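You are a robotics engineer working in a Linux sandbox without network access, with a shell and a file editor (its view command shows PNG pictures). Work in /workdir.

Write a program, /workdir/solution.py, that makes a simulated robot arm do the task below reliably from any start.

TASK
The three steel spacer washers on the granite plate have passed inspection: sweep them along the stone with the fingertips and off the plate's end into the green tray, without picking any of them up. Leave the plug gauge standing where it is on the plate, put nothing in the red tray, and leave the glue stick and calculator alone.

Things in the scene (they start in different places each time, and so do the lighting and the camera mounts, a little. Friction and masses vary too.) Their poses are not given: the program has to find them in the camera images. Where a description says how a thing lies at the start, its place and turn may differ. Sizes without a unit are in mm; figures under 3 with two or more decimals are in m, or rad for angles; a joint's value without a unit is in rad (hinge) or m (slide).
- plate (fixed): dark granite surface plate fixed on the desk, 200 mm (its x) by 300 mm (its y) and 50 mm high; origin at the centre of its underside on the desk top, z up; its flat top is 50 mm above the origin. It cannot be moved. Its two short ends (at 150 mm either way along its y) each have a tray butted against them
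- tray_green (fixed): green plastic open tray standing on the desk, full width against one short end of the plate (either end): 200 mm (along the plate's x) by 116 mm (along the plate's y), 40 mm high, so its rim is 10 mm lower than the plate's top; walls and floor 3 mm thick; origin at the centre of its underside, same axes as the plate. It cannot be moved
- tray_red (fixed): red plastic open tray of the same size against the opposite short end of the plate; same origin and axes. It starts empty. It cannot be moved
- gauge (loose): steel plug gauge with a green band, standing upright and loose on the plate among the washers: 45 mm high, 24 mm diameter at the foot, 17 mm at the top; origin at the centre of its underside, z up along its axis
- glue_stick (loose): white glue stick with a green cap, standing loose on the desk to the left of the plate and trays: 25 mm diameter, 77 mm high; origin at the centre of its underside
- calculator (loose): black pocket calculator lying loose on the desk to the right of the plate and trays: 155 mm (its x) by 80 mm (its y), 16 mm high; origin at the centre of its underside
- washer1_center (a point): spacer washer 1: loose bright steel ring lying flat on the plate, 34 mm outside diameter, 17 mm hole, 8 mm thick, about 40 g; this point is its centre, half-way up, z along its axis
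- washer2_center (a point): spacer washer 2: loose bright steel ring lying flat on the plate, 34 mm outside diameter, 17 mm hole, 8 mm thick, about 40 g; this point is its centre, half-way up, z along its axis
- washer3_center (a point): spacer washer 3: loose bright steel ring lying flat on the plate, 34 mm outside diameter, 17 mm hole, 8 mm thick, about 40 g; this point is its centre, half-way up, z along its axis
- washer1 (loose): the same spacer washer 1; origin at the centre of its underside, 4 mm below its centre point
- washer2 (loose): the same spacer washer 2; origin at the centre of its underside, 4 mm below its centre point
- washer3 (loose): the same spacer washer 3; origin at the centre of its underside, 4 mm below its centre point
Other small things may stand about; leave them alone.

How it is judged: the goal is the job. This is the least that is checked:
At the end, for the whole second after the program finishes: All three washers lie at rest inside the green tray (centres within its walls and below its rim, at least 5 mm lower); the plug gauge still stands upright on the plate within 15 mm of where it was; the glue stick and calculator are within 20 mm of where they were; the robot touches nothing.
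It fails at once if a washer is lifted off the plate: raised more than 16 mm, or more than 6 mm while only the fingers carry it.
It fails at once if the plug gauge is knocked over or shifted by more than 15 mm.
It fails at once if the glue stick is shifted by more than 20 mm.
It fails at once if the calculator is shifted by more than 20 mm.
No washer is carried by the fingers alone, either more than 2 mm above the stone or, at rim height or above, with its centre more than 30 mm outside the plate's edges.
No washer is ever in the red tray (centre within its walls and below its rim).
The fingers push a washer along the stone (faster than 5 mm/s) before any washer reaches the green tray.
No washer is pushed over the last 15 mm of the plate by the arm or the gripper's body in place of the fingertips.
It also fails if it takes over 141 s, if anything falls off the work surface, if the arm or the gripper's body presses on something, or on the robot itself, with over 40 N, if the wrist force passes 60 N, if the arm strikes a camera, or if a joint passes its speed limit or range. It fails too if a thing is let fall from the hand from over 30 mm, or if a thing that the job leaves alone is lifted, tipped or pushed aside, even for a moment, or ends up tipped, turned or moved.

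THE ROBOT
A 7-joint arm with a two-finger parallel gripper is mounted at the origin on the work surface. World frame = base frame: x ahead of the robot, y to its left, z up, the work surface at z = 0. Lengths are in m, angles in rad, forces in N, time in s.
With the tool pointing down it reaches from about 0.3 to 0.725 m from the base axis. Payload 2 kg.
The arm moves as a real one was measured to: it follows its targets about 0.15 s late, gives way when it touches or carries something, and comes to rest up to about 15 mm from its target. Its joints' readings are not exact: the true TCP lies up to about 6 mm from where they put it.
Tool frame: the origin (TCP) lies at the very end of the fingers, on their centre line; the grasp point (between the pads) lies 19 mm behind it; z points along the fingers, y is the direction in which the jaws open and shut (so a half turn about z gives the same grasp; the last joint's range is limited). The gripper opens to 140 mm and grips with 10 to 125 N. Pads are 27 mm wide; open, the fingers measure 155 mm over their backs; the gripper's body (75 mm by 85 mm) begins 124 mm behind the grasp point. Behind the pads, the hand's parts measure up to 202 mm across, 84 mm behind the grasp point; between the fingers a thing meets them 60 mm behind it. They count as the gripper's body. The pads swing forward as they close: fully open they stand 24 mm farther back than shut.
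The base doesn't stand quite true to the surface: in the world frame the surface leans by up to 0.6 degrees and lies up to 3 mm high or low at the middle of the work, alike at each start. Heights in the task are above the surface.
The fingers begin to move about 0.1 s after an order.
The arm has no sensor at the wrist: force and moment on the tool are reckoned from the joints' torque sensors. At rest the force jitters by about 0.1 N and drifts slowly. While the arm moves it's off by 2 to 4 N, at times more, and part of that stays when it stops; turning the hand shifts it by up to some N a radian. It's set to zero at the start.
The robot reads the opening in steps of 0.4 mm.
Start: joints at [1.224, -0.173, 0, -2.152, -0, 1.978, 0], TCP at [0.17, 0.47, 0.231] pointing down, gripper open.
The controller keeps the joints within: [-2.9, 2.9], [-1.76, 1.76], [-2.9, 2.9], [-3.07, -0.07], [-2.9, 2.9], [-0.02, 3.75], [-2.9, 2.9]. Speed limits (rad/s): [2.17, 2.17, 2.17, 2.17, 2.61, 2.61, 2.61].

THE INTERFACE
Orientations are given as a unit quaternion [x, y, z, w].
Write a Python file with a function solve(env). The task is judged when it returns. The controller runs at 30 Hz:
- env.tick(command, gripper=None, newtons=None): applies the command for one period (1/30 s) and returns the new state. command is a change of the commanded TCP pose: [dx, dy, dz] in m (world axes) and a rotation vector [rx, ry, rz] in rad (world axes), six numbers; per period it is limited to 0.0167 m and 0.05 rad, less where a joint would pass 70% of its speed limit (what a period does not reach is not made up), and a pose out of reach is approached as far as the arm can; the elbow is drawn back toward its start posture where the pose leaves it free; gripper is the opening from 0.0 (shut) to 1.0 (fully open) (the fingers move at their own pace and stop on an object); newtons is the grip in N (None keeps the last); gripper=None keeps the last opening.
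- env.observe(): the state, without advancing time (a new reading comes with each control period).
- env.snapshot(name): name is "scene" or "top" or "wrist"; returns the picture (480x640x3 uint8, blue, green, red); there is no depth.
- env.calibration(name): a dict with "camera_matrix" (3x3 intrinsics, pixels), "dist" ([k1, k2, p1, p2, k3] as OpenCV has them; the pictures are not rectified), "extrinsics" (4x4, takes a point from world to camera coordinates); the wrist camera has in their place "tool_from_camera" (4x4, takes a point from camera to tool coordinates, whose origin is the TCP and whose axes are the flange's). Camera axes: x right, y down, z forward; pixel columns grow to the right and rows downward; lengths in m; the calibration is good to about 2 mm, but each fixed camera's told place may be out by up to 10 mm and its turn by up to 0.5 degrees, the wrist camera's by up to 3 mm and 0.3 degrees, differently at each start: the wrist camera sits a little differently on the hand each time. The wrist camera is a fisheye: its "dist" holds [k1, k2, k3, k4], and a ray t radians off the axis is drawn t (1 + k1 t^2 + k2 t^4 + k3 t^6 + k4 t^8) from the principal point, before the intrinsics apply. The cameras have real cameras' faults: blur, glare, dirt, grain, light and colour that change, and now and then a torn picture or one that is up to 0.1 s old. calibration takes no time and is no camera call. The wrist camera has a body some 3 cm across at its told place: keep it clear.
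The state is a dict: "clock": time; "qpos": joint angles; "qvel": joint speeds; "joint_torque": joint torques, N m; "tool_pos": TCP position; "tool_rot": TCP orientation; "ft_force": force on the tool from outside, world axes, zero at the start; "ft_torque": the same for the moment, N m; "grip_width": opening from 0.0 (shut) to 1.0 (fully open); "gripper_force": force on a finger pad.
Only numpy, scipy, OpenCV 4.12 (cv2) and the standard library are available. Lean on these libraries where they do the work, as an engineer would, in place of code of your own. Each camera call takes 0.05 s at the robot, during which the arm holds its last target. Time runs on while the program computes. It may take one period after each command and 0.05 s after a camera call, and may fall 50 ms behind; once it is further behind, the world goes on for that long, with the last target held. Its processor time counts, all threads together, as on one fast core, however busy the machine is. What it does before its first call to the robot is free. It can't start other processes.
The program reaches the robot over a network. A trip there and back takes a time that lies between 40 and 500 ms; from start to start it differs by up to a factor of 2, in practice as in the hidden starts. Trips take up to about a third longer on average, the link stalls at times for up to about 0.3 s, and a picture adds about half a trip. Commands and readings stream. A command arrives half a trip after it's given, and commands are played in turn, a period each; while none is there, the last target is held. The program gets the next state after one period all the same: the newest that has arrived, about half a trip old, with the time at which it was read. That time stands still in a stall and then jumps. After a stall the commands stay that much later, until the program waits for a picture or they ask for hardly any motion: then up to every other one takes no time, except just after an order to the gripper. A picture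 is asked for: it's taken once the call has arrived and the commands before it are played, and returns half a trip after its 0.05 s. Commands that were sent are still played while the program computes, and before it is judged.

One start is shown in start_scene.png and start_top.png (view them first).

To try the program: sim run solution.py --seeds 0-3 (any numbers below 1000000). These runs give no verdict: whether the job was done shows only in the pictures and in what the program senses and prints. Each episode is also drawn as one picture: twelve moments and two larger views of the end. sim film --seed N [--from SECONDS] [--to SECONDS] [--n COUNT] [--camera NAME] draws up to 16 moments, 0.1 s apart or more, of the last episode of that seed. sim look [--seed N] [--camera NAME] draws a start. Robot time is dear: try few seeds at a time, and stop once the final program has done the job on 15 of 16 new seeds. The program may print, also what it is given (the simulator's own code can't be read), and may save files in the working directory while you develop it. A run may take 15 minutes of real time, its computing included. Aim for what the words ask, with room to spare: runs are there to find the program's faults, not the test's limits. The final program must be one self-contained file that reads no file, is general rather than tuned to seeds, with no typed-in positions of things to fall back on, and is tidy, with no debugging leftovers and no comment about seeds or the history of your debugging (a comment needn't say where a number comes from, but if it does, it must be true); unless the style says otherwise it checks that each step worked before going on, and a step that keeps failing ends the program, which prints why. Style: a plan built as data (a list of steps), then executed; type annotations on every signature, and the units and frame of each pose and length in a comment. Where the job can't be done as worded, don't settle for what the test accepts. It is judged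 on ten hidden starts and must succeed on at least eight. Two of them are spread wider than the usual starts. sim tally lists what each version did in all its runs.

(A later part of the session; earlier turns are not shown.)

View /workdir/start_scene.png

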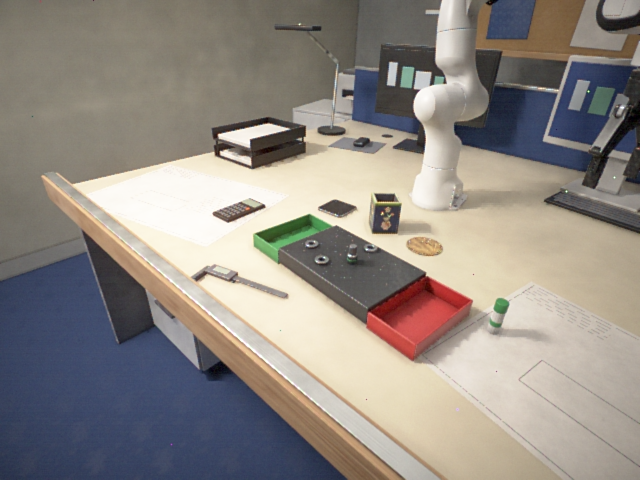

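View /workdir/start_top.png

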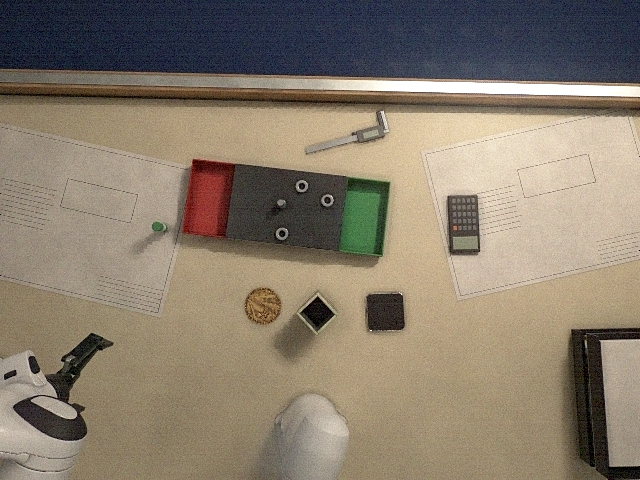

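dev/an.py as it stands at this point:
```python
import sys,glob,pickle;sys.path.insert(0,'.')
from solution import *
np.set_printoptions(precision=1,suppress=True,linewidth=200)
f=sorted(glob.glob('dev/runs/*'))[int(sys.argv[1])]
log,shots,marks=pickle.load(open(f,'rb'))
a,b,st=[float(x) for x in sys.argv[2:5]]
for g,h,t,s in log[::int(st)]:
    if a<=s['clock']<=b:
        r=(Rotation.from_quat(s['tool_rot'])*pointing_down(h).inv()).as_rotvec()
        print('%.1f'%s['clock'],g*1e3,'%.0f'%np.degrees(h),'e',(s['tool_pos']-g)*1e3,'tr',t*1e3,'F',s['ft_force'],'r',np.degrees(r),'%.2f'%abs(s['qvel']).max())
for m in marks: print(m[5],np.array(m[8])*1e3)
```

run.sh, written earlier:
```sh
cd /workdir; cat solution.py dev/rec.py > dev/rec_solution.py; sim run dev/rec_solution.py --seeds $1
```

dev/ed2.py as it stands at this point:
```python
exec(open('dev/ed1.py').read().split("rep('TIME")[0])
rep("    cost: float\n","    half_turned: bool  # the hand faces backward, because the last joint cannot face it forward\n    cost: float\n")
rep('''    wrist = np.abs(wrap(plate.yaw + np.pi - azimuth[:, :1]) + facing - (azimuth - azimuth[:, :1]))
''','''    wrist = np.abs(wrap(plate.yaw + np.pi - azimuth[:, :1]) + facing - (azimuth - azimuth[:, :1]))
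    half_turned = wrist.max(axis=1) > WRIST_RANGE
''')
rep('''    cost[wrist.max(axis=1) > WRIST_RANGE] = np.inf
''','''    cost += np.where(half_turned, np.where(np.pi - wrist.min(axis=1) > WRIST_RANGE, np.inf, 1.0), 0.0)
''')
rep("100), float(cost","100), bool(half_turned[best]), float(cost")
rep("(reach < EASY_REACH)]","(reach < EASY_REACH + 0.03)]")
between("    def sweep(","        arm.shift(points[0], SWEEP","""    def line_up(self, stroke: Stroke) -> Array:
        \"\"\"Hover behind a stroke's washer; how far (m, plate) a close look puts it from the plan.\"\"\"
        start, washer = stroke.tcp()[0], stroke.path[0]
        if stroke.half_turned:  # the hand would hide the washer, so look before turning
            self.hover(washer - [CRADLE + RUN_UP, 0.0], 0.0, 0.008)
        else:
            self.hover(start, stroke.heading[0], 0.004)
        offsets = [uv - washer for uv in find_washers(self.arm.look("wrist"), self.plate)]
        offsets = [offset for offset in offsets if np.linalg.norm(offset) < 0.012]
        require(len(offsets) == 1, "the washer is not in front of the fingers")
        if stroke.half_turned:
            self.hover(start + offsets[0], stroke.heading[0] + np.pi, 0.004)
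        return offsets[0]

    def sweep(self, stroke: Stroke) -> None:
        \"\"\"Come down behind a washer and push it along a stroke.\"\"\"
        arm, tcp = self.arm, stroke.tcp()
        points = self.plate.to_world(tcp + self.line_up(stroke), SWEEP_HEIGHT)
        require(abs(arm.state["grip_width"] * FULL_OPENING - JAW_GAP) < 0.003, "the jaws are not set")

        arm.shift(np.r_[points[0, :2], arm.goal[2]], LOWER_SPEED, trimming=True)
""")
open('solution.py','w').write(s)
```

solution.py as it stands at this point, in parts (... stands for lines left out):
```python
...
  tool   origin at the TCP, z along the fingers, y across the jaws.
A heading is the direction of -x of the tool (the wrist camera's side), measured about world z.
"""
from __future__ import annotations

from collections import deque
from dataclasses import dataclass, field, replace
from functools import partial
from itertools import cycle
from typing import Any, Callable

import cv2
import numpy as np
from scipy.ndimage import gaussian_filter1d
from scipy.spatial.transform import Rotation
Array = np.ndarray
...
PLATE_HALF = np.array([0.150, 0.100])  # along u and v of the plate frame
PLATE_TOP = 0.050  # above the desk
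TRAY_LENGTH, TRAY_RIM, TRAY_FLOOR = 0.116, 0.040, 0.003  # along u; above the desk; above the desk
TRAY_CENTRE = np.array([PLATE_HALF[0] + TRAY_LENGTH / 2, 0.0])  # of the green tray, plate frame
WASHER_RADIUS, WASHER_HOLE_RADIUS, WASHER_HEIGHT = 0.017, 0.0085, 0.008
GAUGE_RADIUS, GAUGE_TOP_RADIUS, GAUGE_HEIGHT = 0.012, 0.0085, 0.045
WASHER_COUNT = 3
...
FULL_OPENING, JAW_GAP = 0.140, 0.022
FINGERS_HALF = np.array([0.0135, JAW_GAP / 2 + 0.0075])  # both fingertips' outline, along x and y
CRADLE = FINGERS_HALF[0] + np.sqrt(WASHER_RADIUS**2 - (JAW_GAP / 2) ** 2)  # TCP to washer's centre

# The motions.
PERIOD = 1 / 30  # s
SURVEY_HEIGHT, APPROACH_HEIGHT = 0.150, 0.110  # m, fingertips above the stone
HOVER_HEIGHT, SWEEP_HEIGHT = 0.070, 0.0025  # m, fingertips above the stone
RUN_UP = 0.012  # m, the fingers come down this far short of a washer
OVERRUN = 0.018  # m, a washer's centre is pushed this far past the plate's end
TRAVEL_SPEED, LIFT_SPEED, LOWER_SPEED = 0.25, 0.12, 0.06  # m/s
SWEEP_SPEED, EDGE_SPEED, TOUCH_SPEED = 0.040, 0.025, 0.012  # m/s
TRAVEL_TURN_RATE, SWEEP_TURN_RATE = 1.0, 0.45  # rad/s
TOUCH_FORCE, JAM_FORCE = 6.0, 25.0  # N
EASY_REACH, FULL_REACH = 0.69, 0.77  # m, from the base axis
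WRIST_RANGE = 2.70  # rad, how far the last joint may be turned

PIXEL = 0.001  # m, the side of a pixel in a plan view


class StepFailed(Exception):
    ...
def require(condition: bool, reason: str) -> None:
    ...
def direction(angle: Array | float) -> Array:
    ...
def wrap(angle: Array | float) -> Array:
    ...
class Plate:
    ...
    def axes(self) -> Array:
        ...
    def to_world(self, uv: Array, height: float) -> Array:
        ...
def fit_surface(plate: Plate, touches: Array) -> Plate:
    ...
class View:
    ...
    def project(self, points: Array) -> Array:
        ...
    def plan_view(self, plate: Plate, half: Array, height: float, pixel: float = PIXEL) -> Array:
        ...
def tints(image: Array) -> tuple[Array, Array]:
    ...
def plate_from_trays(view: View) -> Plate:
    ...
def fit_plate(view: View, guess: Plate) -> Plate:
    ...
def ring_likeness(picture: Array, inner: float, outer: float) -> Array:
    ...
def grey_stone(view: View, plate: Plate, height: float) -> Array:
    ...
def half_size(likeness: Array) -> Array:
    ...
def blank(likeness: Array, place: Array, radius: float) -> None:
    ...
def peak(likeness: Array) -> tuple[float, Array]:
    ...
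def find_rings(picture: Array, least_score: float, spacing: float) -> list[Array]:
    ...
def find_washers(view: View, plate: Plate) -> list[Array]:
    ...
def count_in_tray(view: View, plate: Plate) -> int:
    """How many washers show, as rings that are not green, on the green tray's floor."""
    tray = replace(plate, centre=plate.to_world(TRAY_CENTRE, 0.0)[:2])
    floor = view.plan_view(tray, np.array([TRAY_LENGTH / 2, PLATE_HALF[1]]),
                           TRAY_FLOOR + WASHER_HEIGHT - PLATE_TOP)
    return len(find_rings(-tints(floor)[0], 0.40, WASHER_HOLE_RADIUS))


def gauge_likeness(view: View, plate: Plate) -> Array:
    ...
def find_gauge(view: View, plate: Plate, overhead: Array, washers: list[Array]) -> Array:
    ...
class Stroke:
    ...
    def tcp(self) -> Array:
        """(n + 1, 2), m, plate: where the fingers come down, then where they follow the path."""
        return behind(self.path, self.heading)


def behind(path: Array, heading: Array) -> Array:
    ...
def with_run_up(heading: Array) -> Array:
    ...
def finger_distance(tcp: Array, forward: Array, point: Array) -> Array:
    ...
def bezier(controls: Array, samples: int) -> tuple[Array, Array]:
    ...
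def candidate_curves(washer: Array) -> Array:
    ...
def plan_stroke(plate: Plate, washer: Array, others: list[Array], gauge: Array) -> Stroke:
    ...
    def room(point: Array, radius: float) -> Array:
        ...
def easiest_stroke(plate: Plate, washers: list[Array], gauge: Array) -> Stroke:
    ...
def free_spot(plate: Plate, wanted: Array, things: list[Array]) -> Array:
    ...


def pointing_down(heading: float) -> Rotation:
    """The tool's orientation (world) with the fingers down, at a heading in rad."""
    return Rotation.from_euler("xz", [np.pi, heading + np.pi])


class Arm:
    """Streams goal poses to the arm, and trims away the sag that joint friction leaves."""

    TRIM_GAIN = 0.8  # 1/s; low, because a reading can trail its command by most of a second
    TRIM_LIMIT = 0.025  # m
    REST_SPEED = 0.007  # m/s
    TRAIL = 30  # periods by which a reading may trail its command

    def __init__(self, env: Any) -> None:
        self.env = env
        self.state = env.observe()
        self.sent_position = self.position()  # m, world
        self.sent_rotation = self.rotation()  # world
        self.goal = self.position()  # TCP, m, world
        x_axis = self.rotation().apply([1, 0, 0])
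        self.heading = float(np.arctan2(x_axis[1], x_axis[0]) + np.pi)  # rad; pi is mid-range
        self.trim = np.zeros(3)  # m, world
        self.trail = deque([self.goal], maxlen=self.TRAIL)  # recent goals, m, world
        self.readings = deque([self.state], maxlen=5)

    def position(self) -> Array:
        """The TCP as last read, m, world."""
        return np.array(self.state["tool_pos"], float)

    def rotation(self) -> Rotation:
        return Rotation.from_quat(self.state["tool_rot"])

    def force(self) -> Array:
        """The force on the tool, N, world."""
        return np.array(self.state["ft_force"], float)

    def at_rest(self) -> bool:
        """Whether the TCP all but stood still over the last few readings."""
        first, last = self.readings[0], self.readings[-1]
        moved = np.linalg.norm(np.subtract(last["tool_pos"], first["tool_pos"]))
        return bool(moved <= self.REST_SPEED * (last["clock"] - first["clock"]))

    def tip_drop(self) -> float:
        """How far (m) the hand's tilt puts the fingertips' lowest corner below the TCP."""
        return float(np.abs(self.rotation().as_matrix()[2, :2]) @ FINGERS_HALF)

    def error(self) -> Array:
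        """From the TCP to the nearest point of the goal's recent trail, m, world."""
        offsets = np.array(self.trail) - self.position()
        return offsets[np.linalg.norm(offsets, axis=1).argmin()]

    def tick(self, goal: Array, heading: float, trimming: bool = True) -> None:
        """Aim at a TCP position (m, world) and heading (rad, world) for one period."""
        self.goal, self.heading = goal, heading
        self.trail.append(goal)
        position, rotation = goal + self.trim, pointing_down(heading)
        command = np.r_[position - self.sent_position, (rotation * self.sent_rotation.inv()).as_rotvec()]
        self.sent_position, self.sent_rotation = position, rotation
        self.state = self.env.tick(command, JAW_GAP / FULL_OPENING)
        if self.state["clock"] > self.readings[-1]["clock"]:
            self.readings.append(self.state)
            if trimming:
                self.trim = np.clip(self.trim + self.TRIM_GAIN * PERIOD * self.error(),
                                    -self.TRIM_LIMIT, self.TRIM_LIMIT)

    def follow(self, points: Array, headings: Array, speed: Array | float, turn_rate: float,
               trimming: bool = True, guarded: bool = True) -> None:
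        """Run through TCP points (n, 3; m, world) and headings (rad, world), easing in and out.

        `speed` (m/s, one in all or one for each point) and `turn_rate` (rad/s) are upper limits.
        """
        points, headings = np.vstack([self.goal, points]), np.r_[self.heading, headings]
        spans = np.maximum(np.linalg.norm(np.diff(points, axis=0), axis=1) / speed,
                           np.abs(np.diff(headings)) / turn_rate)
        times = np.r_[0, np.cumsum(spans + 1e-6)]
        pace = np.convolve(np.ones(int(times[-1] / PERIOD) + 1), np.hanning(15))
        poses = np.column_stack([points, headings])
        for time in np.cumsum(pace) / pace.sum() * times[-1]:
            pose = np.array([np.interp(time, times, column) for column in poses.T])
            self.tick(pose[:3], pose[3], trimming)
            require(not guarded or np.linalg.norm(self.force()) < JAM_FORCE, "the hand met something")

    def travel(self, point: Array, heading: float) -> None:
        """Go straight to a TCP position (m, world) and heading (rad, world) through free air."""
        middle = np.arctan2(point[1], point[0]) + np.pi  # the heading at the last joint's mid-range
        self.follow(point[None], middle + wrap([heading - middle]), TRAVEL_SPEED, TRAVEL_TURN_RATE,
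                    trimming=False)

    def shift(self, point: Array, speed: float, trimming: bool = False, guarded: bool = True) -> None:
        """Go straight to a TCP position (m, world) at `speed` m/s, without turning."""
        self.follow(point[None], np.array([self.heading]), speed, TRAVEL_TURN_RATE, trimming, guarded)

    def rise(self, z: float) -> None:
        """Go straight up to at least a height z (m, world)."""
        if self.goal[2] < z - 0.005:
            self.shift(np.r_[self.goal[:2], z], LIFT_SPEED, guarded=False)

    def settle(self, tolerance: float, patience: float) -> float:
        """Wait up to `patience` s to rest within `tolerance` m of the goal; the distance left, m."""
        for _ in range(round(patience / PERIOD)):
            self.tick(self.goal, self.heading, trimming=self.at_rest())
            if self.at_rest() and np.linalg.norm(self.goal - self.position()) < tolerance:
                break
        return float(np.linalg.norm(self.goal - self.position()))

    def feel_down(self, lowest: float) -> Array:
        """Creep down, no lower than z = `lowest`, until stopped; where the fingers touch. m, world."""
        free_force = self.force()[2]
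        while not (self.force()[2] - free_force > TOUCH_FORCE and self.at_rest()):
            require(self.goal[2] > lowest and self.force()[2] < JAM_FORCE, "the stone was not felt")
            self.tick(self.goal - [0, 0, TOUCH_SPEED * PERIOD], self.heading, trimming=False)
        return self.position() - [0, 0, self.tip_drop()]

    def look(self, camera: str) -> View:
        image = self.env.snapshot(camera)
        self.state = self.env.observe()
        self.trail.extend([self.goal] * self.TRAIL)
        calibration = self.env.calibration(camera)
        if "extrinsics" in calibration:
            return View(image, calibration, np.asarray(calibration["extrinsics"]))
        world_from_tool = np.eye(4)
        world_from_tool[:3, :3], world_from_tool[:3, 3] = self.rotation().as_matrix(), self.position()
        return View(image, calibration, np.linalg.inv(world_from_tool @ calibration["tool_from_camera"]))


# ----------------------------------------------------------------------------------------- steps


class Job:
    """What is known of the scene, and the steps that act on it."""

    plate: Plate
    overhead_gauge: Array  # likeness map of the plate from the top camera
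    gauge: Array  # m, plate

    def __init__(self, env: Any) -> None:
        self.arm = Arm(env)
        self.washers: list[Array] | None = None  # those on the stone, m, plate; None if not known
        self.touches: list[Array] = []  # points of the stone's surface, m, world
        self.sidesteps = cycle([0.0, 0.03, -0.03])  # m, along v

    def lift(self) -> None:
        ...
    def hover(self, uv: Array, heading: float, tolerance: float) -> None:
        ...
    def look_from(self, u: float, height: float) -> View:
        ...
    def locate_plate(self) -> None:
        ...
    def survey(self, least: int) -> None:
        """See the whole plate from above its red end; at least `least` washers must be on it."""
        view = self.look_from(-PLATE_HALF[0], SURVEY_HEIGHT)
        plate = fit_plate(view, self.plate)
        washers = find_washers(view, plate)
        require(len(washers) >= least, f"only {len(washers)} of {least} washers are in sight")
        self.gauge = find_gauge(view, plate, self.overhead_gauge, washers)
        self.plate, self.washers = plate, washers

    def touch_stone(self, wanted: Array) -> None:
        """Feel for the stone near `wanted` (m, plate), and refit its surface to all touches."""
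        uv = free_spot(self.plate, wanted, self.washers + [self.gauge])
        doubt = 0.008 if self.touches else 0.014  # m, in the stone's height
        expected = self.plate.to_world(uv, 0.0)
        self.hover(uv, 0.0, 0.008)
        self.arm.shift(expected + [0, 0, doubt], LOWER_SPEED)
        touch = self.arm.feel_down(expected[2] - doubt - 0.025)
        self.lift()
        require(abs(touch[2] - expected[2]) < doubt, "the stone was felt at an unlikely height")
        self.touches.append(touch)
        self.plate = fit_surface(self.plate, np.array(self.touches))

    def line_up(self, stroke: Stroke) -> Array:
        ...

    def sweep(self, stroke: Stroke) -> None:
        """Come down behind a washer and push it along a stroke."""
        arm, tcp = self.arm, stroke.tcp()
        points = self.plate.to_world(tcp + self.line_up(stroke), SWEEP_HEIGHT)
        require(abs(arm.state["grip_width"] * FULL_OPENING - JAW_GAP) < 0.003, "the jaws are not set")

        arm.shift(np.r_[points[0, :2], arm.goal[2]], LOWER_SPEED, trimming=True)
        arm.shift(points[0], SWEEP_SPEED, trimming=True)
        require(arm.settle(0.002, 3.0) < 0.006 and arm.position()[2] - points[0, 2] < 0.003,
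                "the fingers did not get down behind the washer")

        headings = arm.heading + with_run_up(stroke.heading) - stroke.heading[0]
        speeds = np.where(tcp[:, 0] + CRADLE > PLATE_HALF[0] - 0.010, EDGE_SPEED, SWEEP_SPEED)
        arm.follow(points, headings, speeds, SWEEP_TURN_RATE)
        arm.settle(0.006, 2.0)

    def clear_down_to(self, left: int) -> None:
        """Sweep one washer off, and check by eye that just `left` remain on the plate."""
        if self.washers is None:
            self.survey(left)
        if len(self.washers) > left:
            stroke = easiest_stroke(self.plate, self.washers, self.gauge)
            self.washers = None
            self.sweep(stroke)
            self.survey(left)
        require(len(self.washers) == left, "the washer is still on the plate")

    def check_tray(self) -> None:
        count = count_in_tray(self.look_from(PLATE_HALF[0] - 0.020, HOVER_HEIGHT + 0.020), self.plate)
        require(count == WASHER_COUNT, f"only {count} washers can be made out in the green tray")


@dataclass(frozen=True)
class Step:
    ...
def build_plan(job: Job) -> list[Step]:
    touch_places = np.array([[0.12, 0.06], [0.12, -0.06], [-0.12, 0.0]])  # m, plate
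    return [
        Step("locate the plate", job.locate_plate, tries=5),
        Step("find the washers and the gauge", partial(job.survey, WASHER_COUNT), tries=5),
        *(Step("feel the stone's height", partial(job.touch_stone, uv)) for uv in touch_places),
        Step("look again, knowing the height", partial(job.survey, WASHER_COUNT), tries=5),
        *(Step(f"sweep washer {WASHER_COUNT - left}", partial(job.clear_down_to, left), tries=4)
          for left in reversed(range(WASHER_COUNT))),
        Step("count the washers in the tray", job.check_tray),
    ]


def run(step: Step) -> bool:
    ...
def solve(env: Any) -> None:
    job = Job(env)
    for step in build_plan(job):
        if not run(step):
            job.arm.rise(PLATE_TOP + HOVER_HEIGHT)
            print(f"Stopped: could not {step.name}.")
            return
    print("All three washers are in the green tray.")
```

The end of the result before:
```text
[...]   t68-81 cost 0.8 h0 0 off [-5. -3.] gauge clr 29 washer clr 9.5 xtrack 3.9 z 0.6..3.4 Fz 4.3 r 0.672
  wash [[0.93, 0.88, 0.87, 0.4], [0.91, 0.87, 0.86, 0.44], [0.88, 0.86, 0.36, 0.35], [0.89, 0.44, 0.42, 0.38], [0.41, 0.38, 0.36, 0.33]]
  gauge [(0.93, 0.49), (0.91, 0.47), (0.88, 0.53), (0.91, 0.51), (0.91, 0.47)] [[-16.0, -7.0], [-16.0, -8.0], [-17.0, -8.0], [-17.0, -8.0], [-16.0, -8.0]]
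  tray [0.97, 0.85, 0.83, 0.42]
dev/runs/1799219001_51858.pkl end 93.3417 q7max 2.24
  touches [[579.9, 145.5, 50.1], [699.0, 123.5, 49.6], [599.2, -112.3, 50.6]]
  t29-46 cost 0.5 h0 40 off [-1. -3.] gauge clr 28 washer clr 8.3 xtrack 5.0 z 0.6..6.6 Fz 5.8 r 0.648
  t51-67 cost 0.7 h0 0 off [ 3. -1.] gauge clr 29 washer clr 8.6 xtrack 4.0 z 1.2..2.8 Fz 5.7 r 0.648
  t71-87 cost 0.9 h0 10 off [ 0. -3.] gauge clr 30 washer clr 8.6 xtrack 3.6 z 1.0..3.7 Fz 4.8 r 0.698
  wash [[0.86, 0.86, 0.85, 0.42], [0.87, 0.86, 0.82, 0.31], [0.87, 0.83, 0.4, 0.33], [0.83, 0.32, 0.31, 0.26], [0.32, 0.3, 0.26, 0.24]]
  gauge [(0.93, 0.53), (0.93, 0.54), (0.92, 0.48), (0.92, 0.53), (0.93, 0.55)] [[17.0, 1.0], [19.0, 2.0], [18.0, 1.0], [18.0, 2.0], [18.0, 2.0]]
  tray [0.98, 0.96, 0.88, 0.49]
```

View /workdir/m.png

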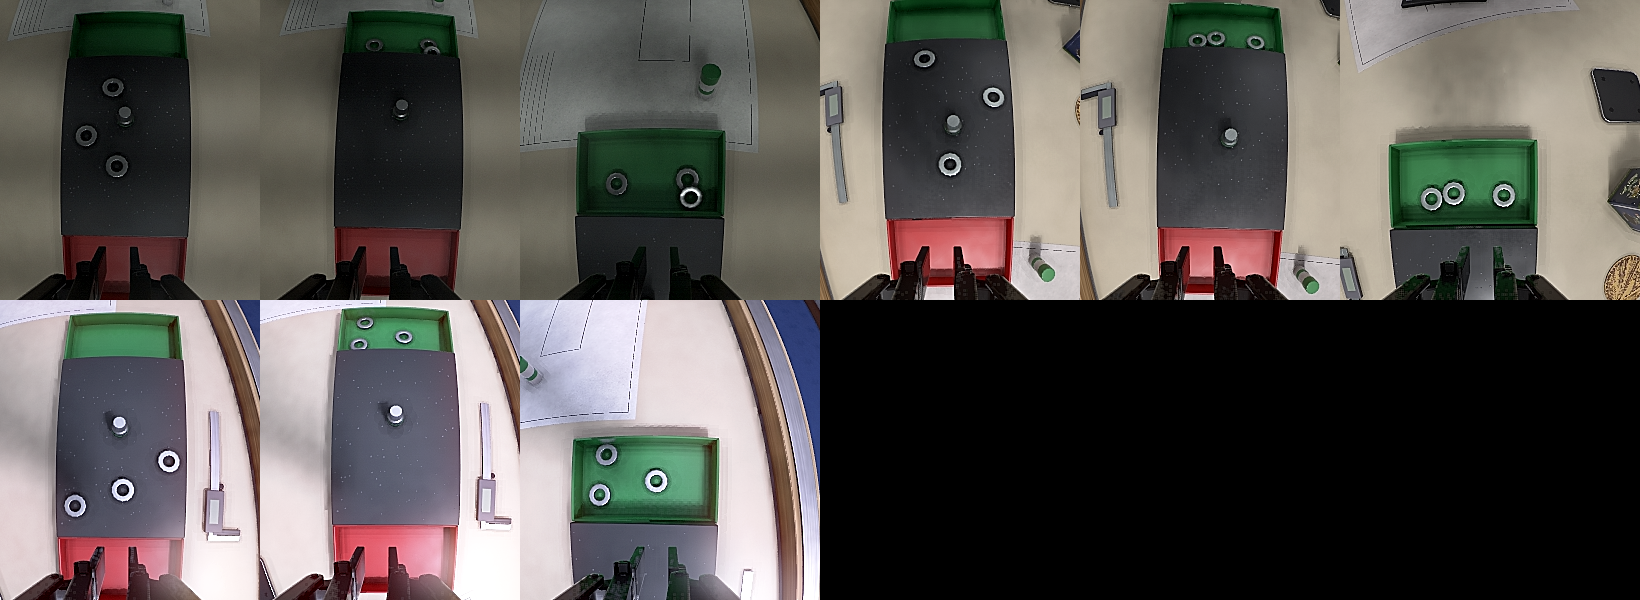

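```bash
cd /workdir; python3 dev/an.py -1 33 46 6 | cut -c1-130; echo;  python3 dev/an.py -2 50 62 6 | cut -c1-130
```

```text
33.6 [636.9 -91.4 120.4] 121 e [-1.8 -0.3 -0.5] tr [ 3.9 -2.2  2.3] F [-1.1 -1.   3.1] r [ 0.4  0.9 -0.9] 0.00
33.8 [638.7 -92.3 120.4] 121 e [-3.5  0.6 -0.5] tr [ 4.2 -2.1  2.4] F [-1.1 -1.3  2.8] r [ 0.4  0.9 -0.9] 0.00
34.0 [639.7 -92.8 120.4] 121 e [-4.5  1.1 -0.5] tr [ 4.5 -2.   2.5] F [-1.3 -1.1  2.8] r [ 0.4  0.9 -0.9] 0.00
34.2 [639.7 -92.8 120. ] 121 e [-4.   0.8  0.4] tr [ 4.7 -2.   2.5] F [-2.1 -1.5  3.8] r [ 0.4  0.8 -0.9] 0.01
34.4 [639.7 -92.8 115.1] 121 e [-2.6 -0.4  6.8] tr [ 4.8 -1.8  2.4] F [-0.6 -2.7  2.5] r [ 0.3  0.6 -0.9] 0.01
34.6 [639.7 -92.8 107.2] 121 e [-2.3 -0.5 15.1] tr [ 5.  -1.6  2.1] F [-1.  -2.5  2.5] r [ 0.3  0.6 -0.9] 0.01
34.8 [639.7 -92.8  99.2] 121 e [-2.5 -0.3 22.2] tr [ 5.1 -1.4  1.9] F [-0.6 -4.   1.1] r [ 0.3  0.6 -0.9] 0.02
35.0 [639.7 -92.8  91.3] 121 e [-3.2 -0.  23.8] tr [ 5.6 -1.4  1.9] F [-2.4 -2.8  1.8] r [ 0.3  1.  -0.9] 0.08
35.2 [639.7 -92.8  83.3] 121 e [-1.9  0.  22.2] tr [ 6.  -1.4  1.9] F [-3.1 -2.7  0.5] r [ 0.4  1.1 -0.9] 0.07
35.4 [639.7 -92.8  75.4] 121 e [-0.6  0.  22.8] tr [ 6.2 -1.4  1.9] F [-1.3 -1.9  1.8] r [ 0.4  1.2 -0.8] 0.06
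35.6 [639.7 -92.8  67.5] 121 e [ 0.1 -0.  23. ] tr [ 6.2 -1.4  1.8] F [ 0.1 -3.4  2.9] r [ 0.4  1.2 -0.8] 0.08
35.8 [639.7 -92.8  59.5] 121 e [ 0.5 -0.  22.5] tr [ 6.1 -1.4  1.8] F [-1.6 -2.9  2.2] r [ 0.4  1.2 -0.8] 0.08
36.0 [639.7 -92.8  53.7] 121 e [ 0.6 -0.  20.8] tr [ 6.  -1.4  1.8] F [-1.1 -1.8  0.8] r [ 0.4  1.2 -0.8] 0.08
36.2 [639.7 -92.8  52.9] 121 e [ 0.6 -0.  13.6] tr [ 5.9 -1.4  1.7] F [-0.9 -3.3  4.4] r [ 0.4  1.2 -0.8] 0.08
36.4 [639.7 -92.8  52.9] 121 e [ 0.6 -0.   5.5] tr [ 5.9 -1.4  1.7] F [-2.4 -3.7  1.3] r [ 0.4  1.2 -0.8] 0.07
36.6 [639.7 -92.8  52.9] 121 e [ 0.9 -0.1  1.9] tr [ 5.9 -1.4  1.7] F [-1.3 -3.3  2.6] r [ 0.4  1.2 -0.9] 0.01
36.8 [639.7 -92.8  52.9] 121 e [ 1.2 -0.2  1.9] tr [ 5.8 -1.3  1.8] F [-2.3 -3.2  2.7] r [ 0.4  1.2 -0.9] 0.00
37.0 [639.7 -92.8  52.9] 121 e [ 1.2 -0.2  1.9] tr [ 5.6 -1.3  1.7] F [-1.8 -3.1  3. ] r [ 0.3  1.2 -0.8] 0.00
37.2 [639.7 -92.8  52.9] 121 e [ 1.2 -0.3  1.9] tr [ 5.4 -1.3  1.4] F [-1.7 -3.2  3. ] r [ 0.3  1.2 -0.8] 0.00
37.4 [639.7 -92.8  52.9] 121 e [ 1.2 -0.3  1.9] tr [ 5.2 -1.2  1.1] F [-1.5 -3.1  3. ] r [ 0.3  1.2 -0.8] 0.00
37.6 [639.7 -92.8  52.9] 121 e [ 1.2 -0.3  1.9] tr [ 5.1 -1.2  0.8] F [-1.4 -3.2  3. ] r [ 0.3  1.2 -0.8] 0.00
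37.8 [639.7 -92.8  52.9] 121 e [ 1.1 -0.3  1.8] tr [ 4.9 -1.1  0.5] F [-1.  -3.4  3.1] r [ 0.3  1.2 -0.8] 0.00
38.0 [639.6 -92.7  52.9] 121 e [ 0.9 -0.4  1.4] tr [ 4.7 -1.1  0.2] F [-0.8 -4.7  3. ] r [ 0.3  1.2 -0.8] 0.00
38.2 [637.6 -89.2  52.9] 121 e [ 2.7 -3.8  1.1] tr [ 4.6 -1.   0. ] F [-0.  -4.8  3.2] r [ 0.3  1.2 -0.8] 0.00
38.4 [633.6 -82.5  52.9] 121 e [  6.6 -10.5   0.8] tr [ 4.5 -1.  -0.1] F [ 0.  -4.6  3.1] r [ 0.3  1.2 -0.8] 0.00
38.6 [631.9 -75.6  52.9] 126 e [  7.9 -16.5   0.1] tr [ 4.5 -1.  -0.2] F [-1.7 -4.1  4. ] r [ 0.2  1.3 -5.9] 0.02
38.8 [628.7 -68.3  52.9] 130 e [ 10.3 -19.9  -1.9] tr [ 4.3 -1.1  0. ] F [-2.1 -6.1  5.3] r [ 0.1  1.3 -9.8] 0.05
39.0 [624.3 -61.7  52.9] 132 e [ 13.9 -21.3  -1.9] tr [ 4.  -1.3  0.3] F [ 1.6 -5.9  2.5] r [  0.1   1.2 -10.9] 0.24
39.2 [619.  -55.7  52.9] 133 e [ 17.3 -19.8  -1.9] tr [ 3.3 -1.5  0.6] F [ 0.9 -4.1  3.9] r [ 0.2  1.2 -7.1] 0.32
39.4 [613.2 -50.3  52.9] 131 e [ 19.8 -17.7  -1.9] tr [ 2.7 -1.8  0.9] F [-0.5 -4.6  2.7] r [ 0.4  1.1 -1.8] 0.19
39.6 [607.  -45.2  52.9] 128 e [ 21.3 -16.2  -1.9] tr [ 2.2 -2.1  1.2] F [ 0.6 -2.8  1.2] r [0.5 1.1 3.1] 0.13
39.8 [600.9 -40.2  52.9] 124 e [ 21.2 -15.4  -1.9] tr [ 1.9 -2.4  1.5] F [ 1.3 -3.   2.4] r [0.5 1.1 8. ] 0.15
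40.0 [595. -35.  53.] 119 e [ 20.3 -16.2  -1.9] tr [ 1.7 -2.6  1.8] F [ 0.9 -3.3  2.5] r [ 0.5  1.2 12.7] 0.20
40.2 [589.7 -29.8  53. ] 114 e [ 17.9 -15.8  -1.9] tr [ 1.7 -2.6  2.1] F [ 0.2 -3.1  0.3] r [ 0.5  1.3 14.8] 0.38
40.4 [585.  -24.1  53. ] 109 e [ 15.2 -16.6  -1.8] tr [ 1.7 -2.5  2.4] F [-1.6 -4.3  1. ] r [ 0.4  1.4 15.3] 0.46
40.6 [580.7 -17.7  53. ] 103 e [ 13.2 -18.9  -1.7] tr [ 1.9 -2.3  2.7] F [-2.  -3.4  1.2] r [ 0.2  1.5 15.7] 0.48
40.8 [577.  -10.6  53. ] 99 e [ 11.  -21.   -1.5] tr [ 2.1 -2.1  2.9] F [-0.9 -3.8  2.1] r [ 0.   1.6 15.3] 0.49
41.0 [574.2  -3.1  53. ] 94 e [  9.3 -23.1  -1.2] tr [ 2.4 -1.8  3.2] F [-0.3 -4.8  0.3] r [-0.1  1.7 14.7] 0.50
41.2 [572.2   4.6  53. ] 91 e [  7.2 -24.1  -0.9] tr [ 2.7 -1.7  3.3] F [-0.4 -3.5  1. ] r [-0.3  1.7 13.4] 0.49
41.4 [570.8  12.4  53. ] 87 e [  5.1 -24.2  -0.5] tr [ 2.9 -1.5  3.4] F [-2.3 -4.1  1.8] r [-0.3  1.7 11.7] 0.45
41.6 [570.1  20.4  52.9] 85 e [  3.9 -26.7  -0.2] tr [ 3.1 -1.4  3.5] F [-1.3 -2.4  2.9] r [-0.4  1.7 11.3] 0.36
41.8 [569.9  28.3  52.9] 82 e [  2.5 -27.1  -0.2] tr [ 3.2 -1.4  3.5] F [-1.3 -4.6  1.9] r [-0.4  1.7 10.1] 0.37
42.0 [570.2  36.3  52.9] 80 e [  1.1 -26.6   0. ] tr [ 3.3 -1.3  3.5] F [-2.1 -4.6  1.1] r [-0.4  1.7  9. ] 0.33
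42.2 [570.9  44.3  52.9] 78 e [ -0.2 -26.9   0.1] tr [ 3.2 -1.3  3.5] F [-2.  -4.7  2.3] r [-0.5  1.7  8. ] 0.30
42.4 [571.9  52.2  52.9] 77 e [ -1.4 -27.    0.2] tr [ 3.1 -1.3  3.5] F [-1.6 -4.1  1.8] r [-0.5  1.7  7.1] 0.26
42.6 [573.2  60.   52.8] 75 e [ -2.9 -27.1   0.2] tr [ 3.1 -1.3  3.5] F [-3.8 -1.9  2.7] r [-0.5  1.6  6.4] 0.24
42.8 [574.7  67.9  52.8] 74 e [ -4.7 -27.3   0.3] tr [ 3.1 -1.3  3.5] F [-1.6 -3.7  2.1] r [-0.6  1.6  5.8] 0.22
43.0 [576.5  75.7  52.8] 73 e [ -6.5 -27.6   0.5] tr [ 3.3 -1.4  3.4] F [-2.1 -3.5  1.3] r [-0.6  1.5  5.3] 0.20
43.2 [578.4  83.4  52.8] 72 e [ -8.6 -28.1   0.6] tr [ 3.6 -1.4  3.3] F [-2.6 -4.2  1.7] r [-0.6  1.4  5. ] 0.18
43.4 [580.6  91.1  52.7] 71 e [-10.1 -27.9   1.6] tr [ 4.1 -1.5  3.2] F [-3.8 -4.5  2.3] r [-0.6  1.2  4.5] 0.17
43.6 [582.9  98.7  52.7] 70 e [-10.9 -27.9   3.3] tr [ 4.6 -1.6  2.8] F [-2.9 -4.   1.9] r [-0.6  1.   4.2] 0.16
43.8 [585.3 106.3  52.7] 70 e [-11.3 -27.8   4.2] tr [ 5.1 -1.7  2.2] F [-2.8 -3.8  0.1] r [-0.6  0.8  3.9] 0.14
44.0 [587.8 113.9  52.6] 69 e [-10.4 -27.9   3.9] tr [ 5.5 -1.8  1.5] F [-2.8 -2.5  0.2] r [-0.5  0.6  3.7] 0.13
44.2 [590.5 121.4  52.6] 68 e [ -9.3 -27.9   3.6] tr [ 5.6 -1.8  1. ] F [-3.4 -3.2  1.7] r [-0.5  0.4  3.5] 0.13
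44.4 [593.2 128.9  52.6] 68 e [ -8.8 -28.6   2.9] tr [ 5.5 -1.8  0.5] F [-4.7 -3.9  0.7] r [-0.4  0.2  3.4] 0.12
44.6 [595.4 134.8  52.6] 67 e [ -6.8 -25.8   2. ] tr [ 5.2 -1.7  0.1] F [-2.3 -4.8  1.4] r [-0.4  0.   3. ] 0.11
44.8 [597.2 139.4  52.5] 67 e [ -5.1 -23.1   1.3] tr [ 4.8 -1.5 -0.1] F [-2.2 -2.7  1. ] r [-0.3 -0.1  2.7] 0.11
45.0 [599.1 144.1  52.5] 67 e [ -3.3 -19.9   0.7] tr [ 4.3 -1.3 -0.3] F [-2.5 -6.1  2.4] r [-0.3 -0.3  2.5] 0.10
45.2 [600.9 148.7  52.5] 66 e [ -2.3 -18.5  -0.1] tr [ 3.6 -1.  -0.3] F [-2.6 -3.9  0.4] r [-0.2 -0.5  2.3] 0.06
45.4 [602.8 153.3  52.5] 66 e [ -2.1 -18.6  -0.3] tr [ 2.9 -0.8 -0.2] F [-3.8 -5.4  3.3] r [-0.2 -0.6  2.2] 0.06
45.6 [604.7 157.9  52.5] 66 e [ -2.2 -18.2  -0.4] tr [ 2.2 -0.5 -0.2] F [-2.5 -4.6  3.2] r [-0.1 -0.7  2.2] 0.06
45.8 [605.9 160.7  52.5] 66 e [ -1.6 -16.   -0.5] tr [ 1.5 -0.2 -0.1] F [-3.4 -4.9  2.2] r [-0.1 -0.8  2.1] 0.06
{'centre': array([0.6, 0. ]), 'yaw': np.float64(1.4069980481597553), 'top': 0.05020758027836556, 'slope': array([-0., -0.])} [[ 57
 [ 699.   123.5   49.6]
 [ 599.2 -112.3   50.6]]
{'centre': array([0.6, 0. ]), 'yaw': np.float64(1.4069980481597553), 'top': 0.05020758027836556, 'slope': array([-0., -0.])} [[ 57
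 [ 699.   123.5   49.6]
 [ 599.2 -112.3   50.6]]
{'centre': array([0.6, 0. ]), 'yaw': np.float64(1.4069980481597553), 'top': 0.05020758027836556, 'slope': array([-0., -0.])} [[ 57
 [ 699.   123.5   49.6]
 [ 599.2 -112.3   50.6]]

50.7 [558.6 227.5 119.9] 345 e [-2.5 -2.2  0.6] tr [5.7 2.6 2.3] F [ 2.5 -2.3  0.8] r [-0.8  1.3 -0.8] 0.00
50.9 [557.9 227.5 119.9] 345 e [-1.8 -2.3  0.6] tr [6.  2.9 2.2] F [ 2.7 -2.   0.7] r [-0.8  1.3 -0.8] 0.00
51.1 [557.7 227.5 119.9] 345 e [-1.6 -2.3  0.6] tr [6.3 3.3 2.1] F [ 2.4 -2.   0.6] r [-0.8  1.3 -0.8] 0.00
51.3 [557.7 227.5 118.5] 345 e [-1.5 -2.3  2. ] tr [6.5 3.7 2. ] F [ 2.4 -2.   0.7] r [-0.8  1.3 -0.7] 0.02
51.5 [557.7 227.5 112. ] 345 e [-1.7 -1.8  8.5] tr [6.8 4.  1.9] F [ 1.9 -1.4  0.3] r [-0.9  1.3 -0.7] 0.02
51.7 [557.7 227.5 104. ] 345 e [-1.7 -1.7 16.5] tr [7.1 4.3 1.8] F [ 2.2 -0.9 -0.2] r [-0.9  1.2 -0.7] 0.01
51.9 [557.7 227.5  96.1] 345 e [-1.6 -1.6 23.9] tr [7.3 4.5 1.8] F [ 2.2 -1.9  0.7] r [-0.9  1.2 -0.7] 0.02
52.1 [557.7 227.5  88.1] 345 e [-0.8 -1.  25.7] tr [7.5 4.7 1.7] F [ 3.4 -1.   1.1] r [-0.9  1.3 -0.6] 0.09
52.3 [557.7 227.5  80.2] 345 e [ 0.4 -0.3 23.9] tr [7.5 4.8 1.7] F [ 5.5 -1.8  0.8] r [-1.   1.4 -0.6] 0.08
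52.5 [557.7 227.5  72.3] 345 e [ 0.8  0.1 24. ] tr [7.4 4.8 1.7] F [ 4.9 -1.7  1.4] r [-1.   1.5 -0.6] 0.08
52.7 [557.7 227.5  64.3] 345 e [ 0.8  0.3 24.2] tr [7.3 4.8 1.7] F [ 3.4 -1.6  0.3] r [-1.   1.5 -0.6] 0.09
52.9 [557.7 227.5  56.5] 345 e [ 0.8  0.4 23.9] tr [7.1 4.8 1.7] F [ 3.  -0.9  0.3] r [-1.   1.5 -0.6] 0.09
53.1 [557.7 227.5  52.6] 345 e [ 0.8  0.4 19.9] tr [7.  4.7 1.6] F [ 3.7 -0.6  0.7] r [-1.   1.5 -0.6] 0.09
53.3 [557.7 227.5  52.4] 345 e [ 0.6  0.4 12.2] tr [6.9 4.6 1.6] F [ 2.6 -1.   1.5] r [-1.   1.5 -0.6] 0.09
53.5 [557.7 227.5  52.4] 345 e [0.5 0.4 4.6] tr [6.9 4.6 1.6] F [ 5.7 -1.7  1.3] r [-0.9  1.5 -0.6] 0.07
53.7 [557.7 227.5  52.4] 345 e [0.8 0.5 1.4] tr [6.9 4.6 1.6] F [ 5.4 -0.6  1.8] r [-0.9  1.5 -0.6] 0.01
53.9 [558.1 227.4  52.4] 345 e [0.7 0.6 1.4] tr [6.8 4.6 1.6] F [ 5.7 -0.6  1.5] r [-0.9  1.4 -0.6] 0.00
54.1 [562.9 226.2  52.4] 345 e [-4.1  1.8  1.4] tr [6.7 4.5 1.5] F [ 5.5 -0.6  1.4] r [-1.   1.4 -0.6] 0.01
54.3 [570.7 224.5  52.4] 345 e [-11.8   3.4   1.5] tr [6.6 4.4 1.2] F [ 5.7 -0.7  1.2] r [-1.   1.4  0.1] 0.01
54.5 [578.6 224.1  52.3] 340 e [-19.4   3.4   1.5] tr [6.6 4.3 1. ] F [5.5 0.7 0.8] r [-0.9  1.4  4.4] 0.01
54.7 [586.5 223.4  52.3] 336 e [-24.6   1.1   1.8] tr [6.6 4.5 0.8] F [ 2.4 -2.2 -0.7] r [-0.9  1.2  9.3] 0.04
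54.9 [593.8 222.3  52.3] 330 e [-24.8   0.1   2.3] tr [6.7 4.9 0.4] F [ 2.7 -1.8  1.5] r [-0.7  1.  14. ] 0.12
55.1 [600.3 221.   52.2] 325 e [-21.6   2.1   1.9] tr [6.8 5.1 0.1] F [ 4.6 -2.5  0.1] r [-0.2  0.6 16.3] 0.31
55.3 [606.3 219.5  52.2] 320 e [-18.4   4.2   1.4] tr [ 6.8  5.1 -0.1] F [ 3.6 -2.8  0.3] r [-0.1  0.2 17. ] 0.39
55.5 [611.9 217.5  52.2] 315 e [-14.9   6.4   0.6] tr [ 6.7  4.9 -0.3] F [ 3.  -1.8  1.9] r [ 0.  -0.1 16.8] 0.40
55.7 [617.3 215.2  52.2] 310 e [-12.1   8.5   0.1] tr [ 6.6  4.4 -0.3] F [ 1.1 -1.6  1.8] r [ 0.1 -0.5 16.8] 0.40
55.9 [622.4 212.4  52.2] 305 e [-10.7  10.4  -0.2] tr [ 6.4  3.7 -0.3] F [ 1.6 -1.7  0.7] r [ 0.2 -0.7 17. ] 0.40
56.1 [627.3 209.   52.2] 300 e [-10.   12.1  -0.2] tr [ 6.1  3.  -0.3] F [ 3.2 -1.   0.2] r [ 0.3 -0.7 17.2] 0.40
56.3 [632.  204.9  52.1] 294 e [-8.8 13.4 -0.2] tr [ 5.7  2.2 -0.2] F [ 1.6 -0.8  2. ] r [ 0.3 -0.7 16.8] 0.40
56.5 [636.6 200.   52.1] 289 e [-8.2 14.9 -0.2] tr [ 5.2  1.4 -0.2] F [1.8 1.3 1.3] r [ 0.3 -0.8 16.8] 0.39
56.7 [640.9 193.9  52.1] 284 e [-7.6 16.9 -0.1] tr [ 4.6  0.8 -0.2] F [ 0.7 -1.4  0.2] r [ 0.3 -0.8 16.8] 0.39
56.9 [644.6 186.9  52.1] 279 e [-7.  19.2 -0.1] tr [ 4.1  0.3 -0.1] F [ 2.2 -0.6  2.5] r [ 0.2 -0.9 16.7] 0.39
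57.1 [647.5 179.4  52.1] 275 e [-5.4 20.7 -0.1] tr [ 3.5 -0.2 -0.1] F [ 1.7 -0.2  3.1] r [ 0.2 -0.9 15.5] 0.38
57.3 [649.5 171.7  52.2] 271 e [-3.7 21.9 -0.1] tr [ 3.  -0.5 -0.1] F [1.1 1.8 2.1] r [ 0.  -0.9 14.2] 0.37
57.5 [650.9 163.9  52.2] 268 e [-1.6 21.8 -0.2] tr [ 2.4 -0.7 -0.1] F [4.2 1.4 0.9] r [-0.  -1.  12.2] 0.32
57.7 [651.7 155.9  52.2] 266 e [ 0.  21.9 -0.2] tr [ 1.9 -0.9 -0.1] F [ 2.9  0.3 -1.1] r [-0.  -1.  10.8] 0.27
57.9 [652.  147.9  52.2] 264 e [ 1.7 21.8 -0.2] tr [ 1.3 -1.  -0. ] F [1.4 0.3 0.3] r [-0.1 -1.   9.4] 0.23
58.1 [651.8 140.   52.2] 262 e [ 3.7 21.8 -0.2] tr [ 0.6 -1.  -0. ] F [0.  1.4 1.9] r [-0.1 -0.9  8. ] 0.18
58.3 [651.3 132.   52.2] 260 e [ 5.9 22.1 -0.3] tr [-0.1 -1.1  0. ] F [ 0.9 -0.3  1.8] r [-0.1 -0.9  7. ] 0.15
58.5 [650.5 124.1  52.3] 259 e [ 8.2 22.5 -0.4] tr [-1.1 -1.1  0.1] F [0.9 2.6 1.5] r [-0.1 -0.9  6.2] 0.12
58.7 [649.4 116.2  52.3] 258 e [10.  22.3 -1.3] tr [-2.3 -1.1  0.2] F [1.6 1.2 1.6] r [-0.1 -0.8  5.4] 0.09
58.9 [648.1 108.3  52.3] 257 e [11.3 23.9 -2. ] tr [-3.5 -1.   0.5] F [2.6 4.1 2.1] r [-0.  -0.6  4.7] 0.08
59.1 [646.6 100.4  52.3] 256 e [11.5 24.6 -2. ] tr [-4.8 -0.9  0.8] F [2.6 1.9 3.1] r [-0.  -0.5  4.2] 0.07
59.3 [644.9  92.6  52.4] 256 e [ 9.9 22.6 -2.1] tr [-5.8 -0.8  1.1] F [3.4 3.4 0.4] r [-0.  -0.2  3.5] 0.08
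59.5 [643.1  84.9  52.4] 255 e [ 7.9 22.5 -2. ] tr [-6.4 -0.7  1.4] F [2.6 4.5 1. ] r [0.  0.1 3. ] 0.08
59.7 [641.1  77.1  52.4] 255 e [ 5.1 21.9 -1.9] tr [-6.6 -0.6  1.7] F [3.2 1.3 2. ] r [0.1 0.5 2.5] 0.08
59.9 [639.1  69.4  52.4] 255 e [ 2.8 22.  -1.8] tr [-6.4 -0.6  2. ] F [2.3 0.6 0.4] r [0.2 0.8 1.9] 0.08
60.1 [637.   61.7  52.5] 255 e [ 0.9 22.3 -1.7] tr [-5.7 -0.8  2.3] F [2.2 0.9 2.3] r [0.4 1.  1.2] 0.07
60.3 [634.9  54.   52.5] 255 e [-0.4 22.7 -1.6] tr [-4.9 -1.1  2.5] F [1.3 2.6 0. ] r [0.5 1.3 0.4] 0.07
60.5 [632.7  46.3  52.5] 255 e [-1.2 22.5 -1.6] tr [-3.8 -1.4  2.8] F [1.2 2.3 0.2] r [ 0.5  1.5 -0.6] 0.08
60.7 [630.4  38.7  52.5] 256 e [-0.9 22.7 -1.5] tr [-2.7 -1.7  3. ] F [1.6 0.1 0.9] r [ 0.4  1.6 -1.7] 0.08
60.9 [628.2  31.   52.6] 257 e [-0.1 21.8 -1.4] tr [-1.7 -1.9  3.2] F [2.4 0.4 1.4] r [ 0.2  1.6 -2.9] 0.08
61.1 [626.4  25.2  52.6] 258 e [ 0.3 19.2 -1. ] tr [-0.8 -2.3  3.4] F [ 0.7  2.6 -1.2] r [ 0.3  1.6 -3.5] 0.10
61.3 [625.   20.5  52.6] 259 e [ 0.6 16.3 -0.8] tr [-0.1 -2.4  3.5] F [ 2.1  0.5 -0.8] r [ 0.3  1.6 -3.9] 0.12
61.5 [623.6  15.7  52.6] 260 e [ 0.7 13.  -0.6] tr [ 0.4 -2.7  3.6] F [0.8 0.1 0.3] r [ 0.3  1.6 -4.1] 0.13
61.7 [622.2  10.9  52.6] 261 e [ 1.3 12.6 -0.1] tr [ 0.8 -2.7  3.7] F [2.4 0.9 1.3] r [ 0.4  1.6 -4.5] 0.10
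61.9 [620.7   6.1  52.7] 263 e [ 2.  13.1  0.1] tr [ 1.1 -2.8  3.7] F [2.  0.7 0.1] r [ 0.4  1.6 -5.2] 0.12
{'centre': array([0.6, 0.1]), 'yaw': np.float64(-1.6501277997871902), 'top': 0.049960404492488876, 'slope': array([-0., -0.])} [[6
 [514.2  30.9  50.6]
 [595.3 270.5  49.6]]
{'centre': array([0.6, 0.1]), 'yaw': np.float64(-1.6501277997871902), 'top': 0.049960404492488876, 'slope': array([-0., -0.])} [[6
 [514.2  30.9  50.6]
 [595.3 270.5  49.6]]
{'centre': array([0.6, 0.1]), 'yaw': np.float64(-1.6501277997871902), 'top': 0.049960404492488876, 'slope': array([-0., -0.])} [[6
 [514.2  30.9  50.6]
 [595.3 270.5  49.6]]
```

```bash
cd /workdir; cat > dev/ed3.py <<'E'
exec(open('dev/ed1.py').read().split("rep('TIME")[0])
rep("0.070, 0.0025","0.070, 0.002")
rep("[0], 0.40, WASHER_HOLE","[0], 0.58, WASHER_HOLE")
rep("from functools","from enum import Enum, auto\nfrom functools")
rep('''class Arm:
''','''class Trim(Enum):
    """Which position errors the arm works off while it moves."""

    NONE = auto()
    ALL = auto()
    NO_LIFT = auto()  # all but being too low: lift gathered against the stone would skip a washer


class Arm:
''')
rep("def tick(self, goal: Array, heading: float, trimming: bool = True)","def tick(self, goal: Array, heading: float, trimming: Trim = Trim.NONE)")
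rep('''            if trimming:
                self.trim = np.clip(self.trim + self.TRIM_GAIN * PERIOD * self.error(),
                                    -self.TRIM_LIMIT, self.TRIM_LIMIT)
''','''            if trimming is not Trim.NONE:
                change = self.TRIM_GAIN * PERIOD * self.error()
                if trimming is Trim.NO_LIFT:
                    change[2] = min(change[2], 0.0)
                self.trim = np.clip(self.trim + change, -self.TRIM_LIMIT, self.TRIM_LIMIT)
''')
rep("trimming: bool = True, guarded","trimming: Trim = Trim.NONE, guarded")
rep('''TRAVEL_TURN_RATE,
                    trimming=False)''','TRAVEL_TURN_RATE)')
rep("speed: float, trimming: bool = False, guarded: bool = True) -> None:","speed: float, trimming: Trim = Trim.NONE,\n              guarded: bool = True) -> None:")
rep("trimming=self.at_rest())","Trim.ALL if self.at_rest() else Trim.NONE)")
rep(", self.heading, trimming=False)",", self.heading)")
s=s.replace("trimming=True)","Trim.ALL)")
rep("speeds, SWEEP_TURN_RATE)","speeds, SWEEP_TURN_RATE, Trim.NO_LIFT)")
rep("    gauge: Array  # m, plate\n","")
rep("        self.touches: list","        self.gauge_sightings: list[Array] = []  # the gauge's axis at each survey, m, plate\n        self.touches: list")
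rep("self.gauge = find_gauge(view, plate, self.overhead_gauge, washers)","self.gauge_sightings.append(find_gauge(view, plate, self.overhead_gauge, washers))")
rep("[self.gauge])","self.gauge_sightings[-1:])")
rep("self.washers, self.gauge)","self.washers, self.gauge_sightings[-1])")
rep("    def check_tray(self) -> None:\n",'''    def check_gauge(self) -> None:
        """The gauge's top must have been seen in the same place last as first."""
        shift = np.linalg.norm(self.gauge_sightings[-1] - self.gauge_sightings[0])  # m
        require(shift < 0.008, f"the plug gauge seems to have moved {1000 * shift:.0f} mm")
        print(f"The plug gauge is seen {1000 * shift:.1f} mm from where it was first seen.")

    def check_tray(self) -> None:
        """All the washers must show in the green tray, seen from straight above."""
''')
rep('''job.check_tray),
''','''job.check_tray),
        Step("confirm that the gauge stands as it did", job.check_gauge, tries=1),
''')
rep('print("All three washers are in the green tray.")','print("Done: all three washers are in the green tray.")')
open('solution.py','w').write(s)
E
python3 dev/ed3.py; sed -i 's/trimming=True)/trimming=Trim.NONE)/; s/self.gauge,/self.gauge_sightings[-1],/' dev/rec.py; grep -n "trimming" solution.py; bash dev/run.sh 15; bash dev/run.sh 38; python3 dev/sum.py 2
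```

View /workdir/m.png

```text
434:    def tick(self, goal: Array, heading: float, trimming: Trim = Trim.NONE) -> None:
444:            if trimming is not Trim.NONE:
446:                if trimming is Trim.NO_LIFT:
451:               trimming: Trim = Trim.NONE, guarded: bool = True) -> None:
464:            self.tick(pose[:3], pose[3], trimming)
472:    def shift(self, point: Array, speed: float, trimming: Trim = Trim.NONE,
475:        self.follow(point[None], np.array([self.heading]), speed, TRAVEL_TURN_RATE, trimming, guarded)
seed 15: ran (94.89 s, 0.39 s of it while the program computed)
  peaks (forces smoothed over 0.04 s; joint_speed as a share of its limit): {'wrist_N': 12.44, 'joint_speed': 0.51}
  printed:
    The plug gauge is seen 1.0 mm from where it was first seen.
    Done: all three washers are in the green tray.
    rec 51858
seed 15 drawn, picture: /workdir/pics/film_6_15.png
1 run
seed 38: ran (101.72 s, 0.35 s of it while the program computed)
  peaks (forces smoothed over 0.04 s; joint_speed as a share of its limit): {'wrist_N': 16.21, 'joint_speed': 0.46}
  printed:
    The plug gauge is seen 0.0 mm from where it was first seen.
    Done: all three washers are in the green tray.
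    rec 38270
seed 38 drawn, picture: /workdir/pics/film_7_38.png
1 run
dev/runs/1799219308_51858.pkl end 92.7417 q7max 2.24
  touches [[579.9, 145.5, 50.0], [699.0, 123.5, 49.7], [599.2, -112.3, 50.6]]
  t29-46 cost 0.5 h0 40 off [-1. -3.] gauge clr 27 washer clr 8.3 xtrack 6.0 z 0.4..2.7 Fz 6.4 r 0.648
  t51-67 cost 0.7 h0 0 off [ 4. -1.] gauge clr 29 washer clr 8.7 xtrack 3.8 z 0.6..3.5 Fz 6.0 r 0.647
  t71-86 cost 0.9 h0 10 off [-0. -3.] gauge clr 31 washer clr 8.6 xtrack 4.6 z 0.7..1.8 Fz 6.0 r 0.698
  wash [[0.86, 0.86, 0.85, 0.41], [0.87, 0.86, 0.83, 0.31], [0.87, 0.84, 0.37, 0.33], [0.83, 0.32, 0.31, 0.26], [0.3, 0.29, 0.26, 0.24]]
  gauge [(0.93, 0.53), (0.93, 0.54), (0.92, 0.49), (0.93, 0.53), (0.94, 0.55)] [[17.0, 1.0], [19.0, 2.0], [18.0, 1.0], [19.0, 2.0], [18.0, 2.0]]
  tray [0.97, 0.85, 0.82, 0.42]
dev/runs/1799219585_38270.pkl end 99.2917 q7max 1.54
  touches [[534.8, -36.0, 50.5], [653.8, -18.7, 50.2], [605.7, -203.9, 51.0]]
  t31-47 cost 0.2 h0 40 off [ 3. -7.] gauge clr 29 washer clr 8.5 xtrack 4.3 z 0.4..0.7 Fz 5.2 r 0.682
  t52-69 cost 0.4 h0 0 off [ 2. -1.] gauge clr 34 washer clr 9.3 xtrack 5.0 z 0.7..0.9 Fz 4.2 r 0.690
  t74-92 cost 0.4 h0 -20 off [ 1. -1.] gauge clr 29 washer clr 8.2 xtrack 4.7 z 0.6..1.7 Fz 5.3 r 0.697
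  wash [[0.84, 0.83, 0.81, 0.34], [0.84, 0.83, 0.83, 0.32], [0.85, 0.83, 0.33, 0.31], [0.86, 0.3, 0.29, 0.29], [0.33, 0.33, 0.31, 0.28]]
  gauge [(0.87, 0.56), (0.91, 0.56), (0.88, 0.56), (0.9, 0.52), (0.9, 0.57)] [[22.0, -1.0], [22.0, -3.0], [21.0, -2.0], [21.0, -2.0], [22.0, -2.0]]
  tray [0.95, 0.94, 0.94, 0.35]
```

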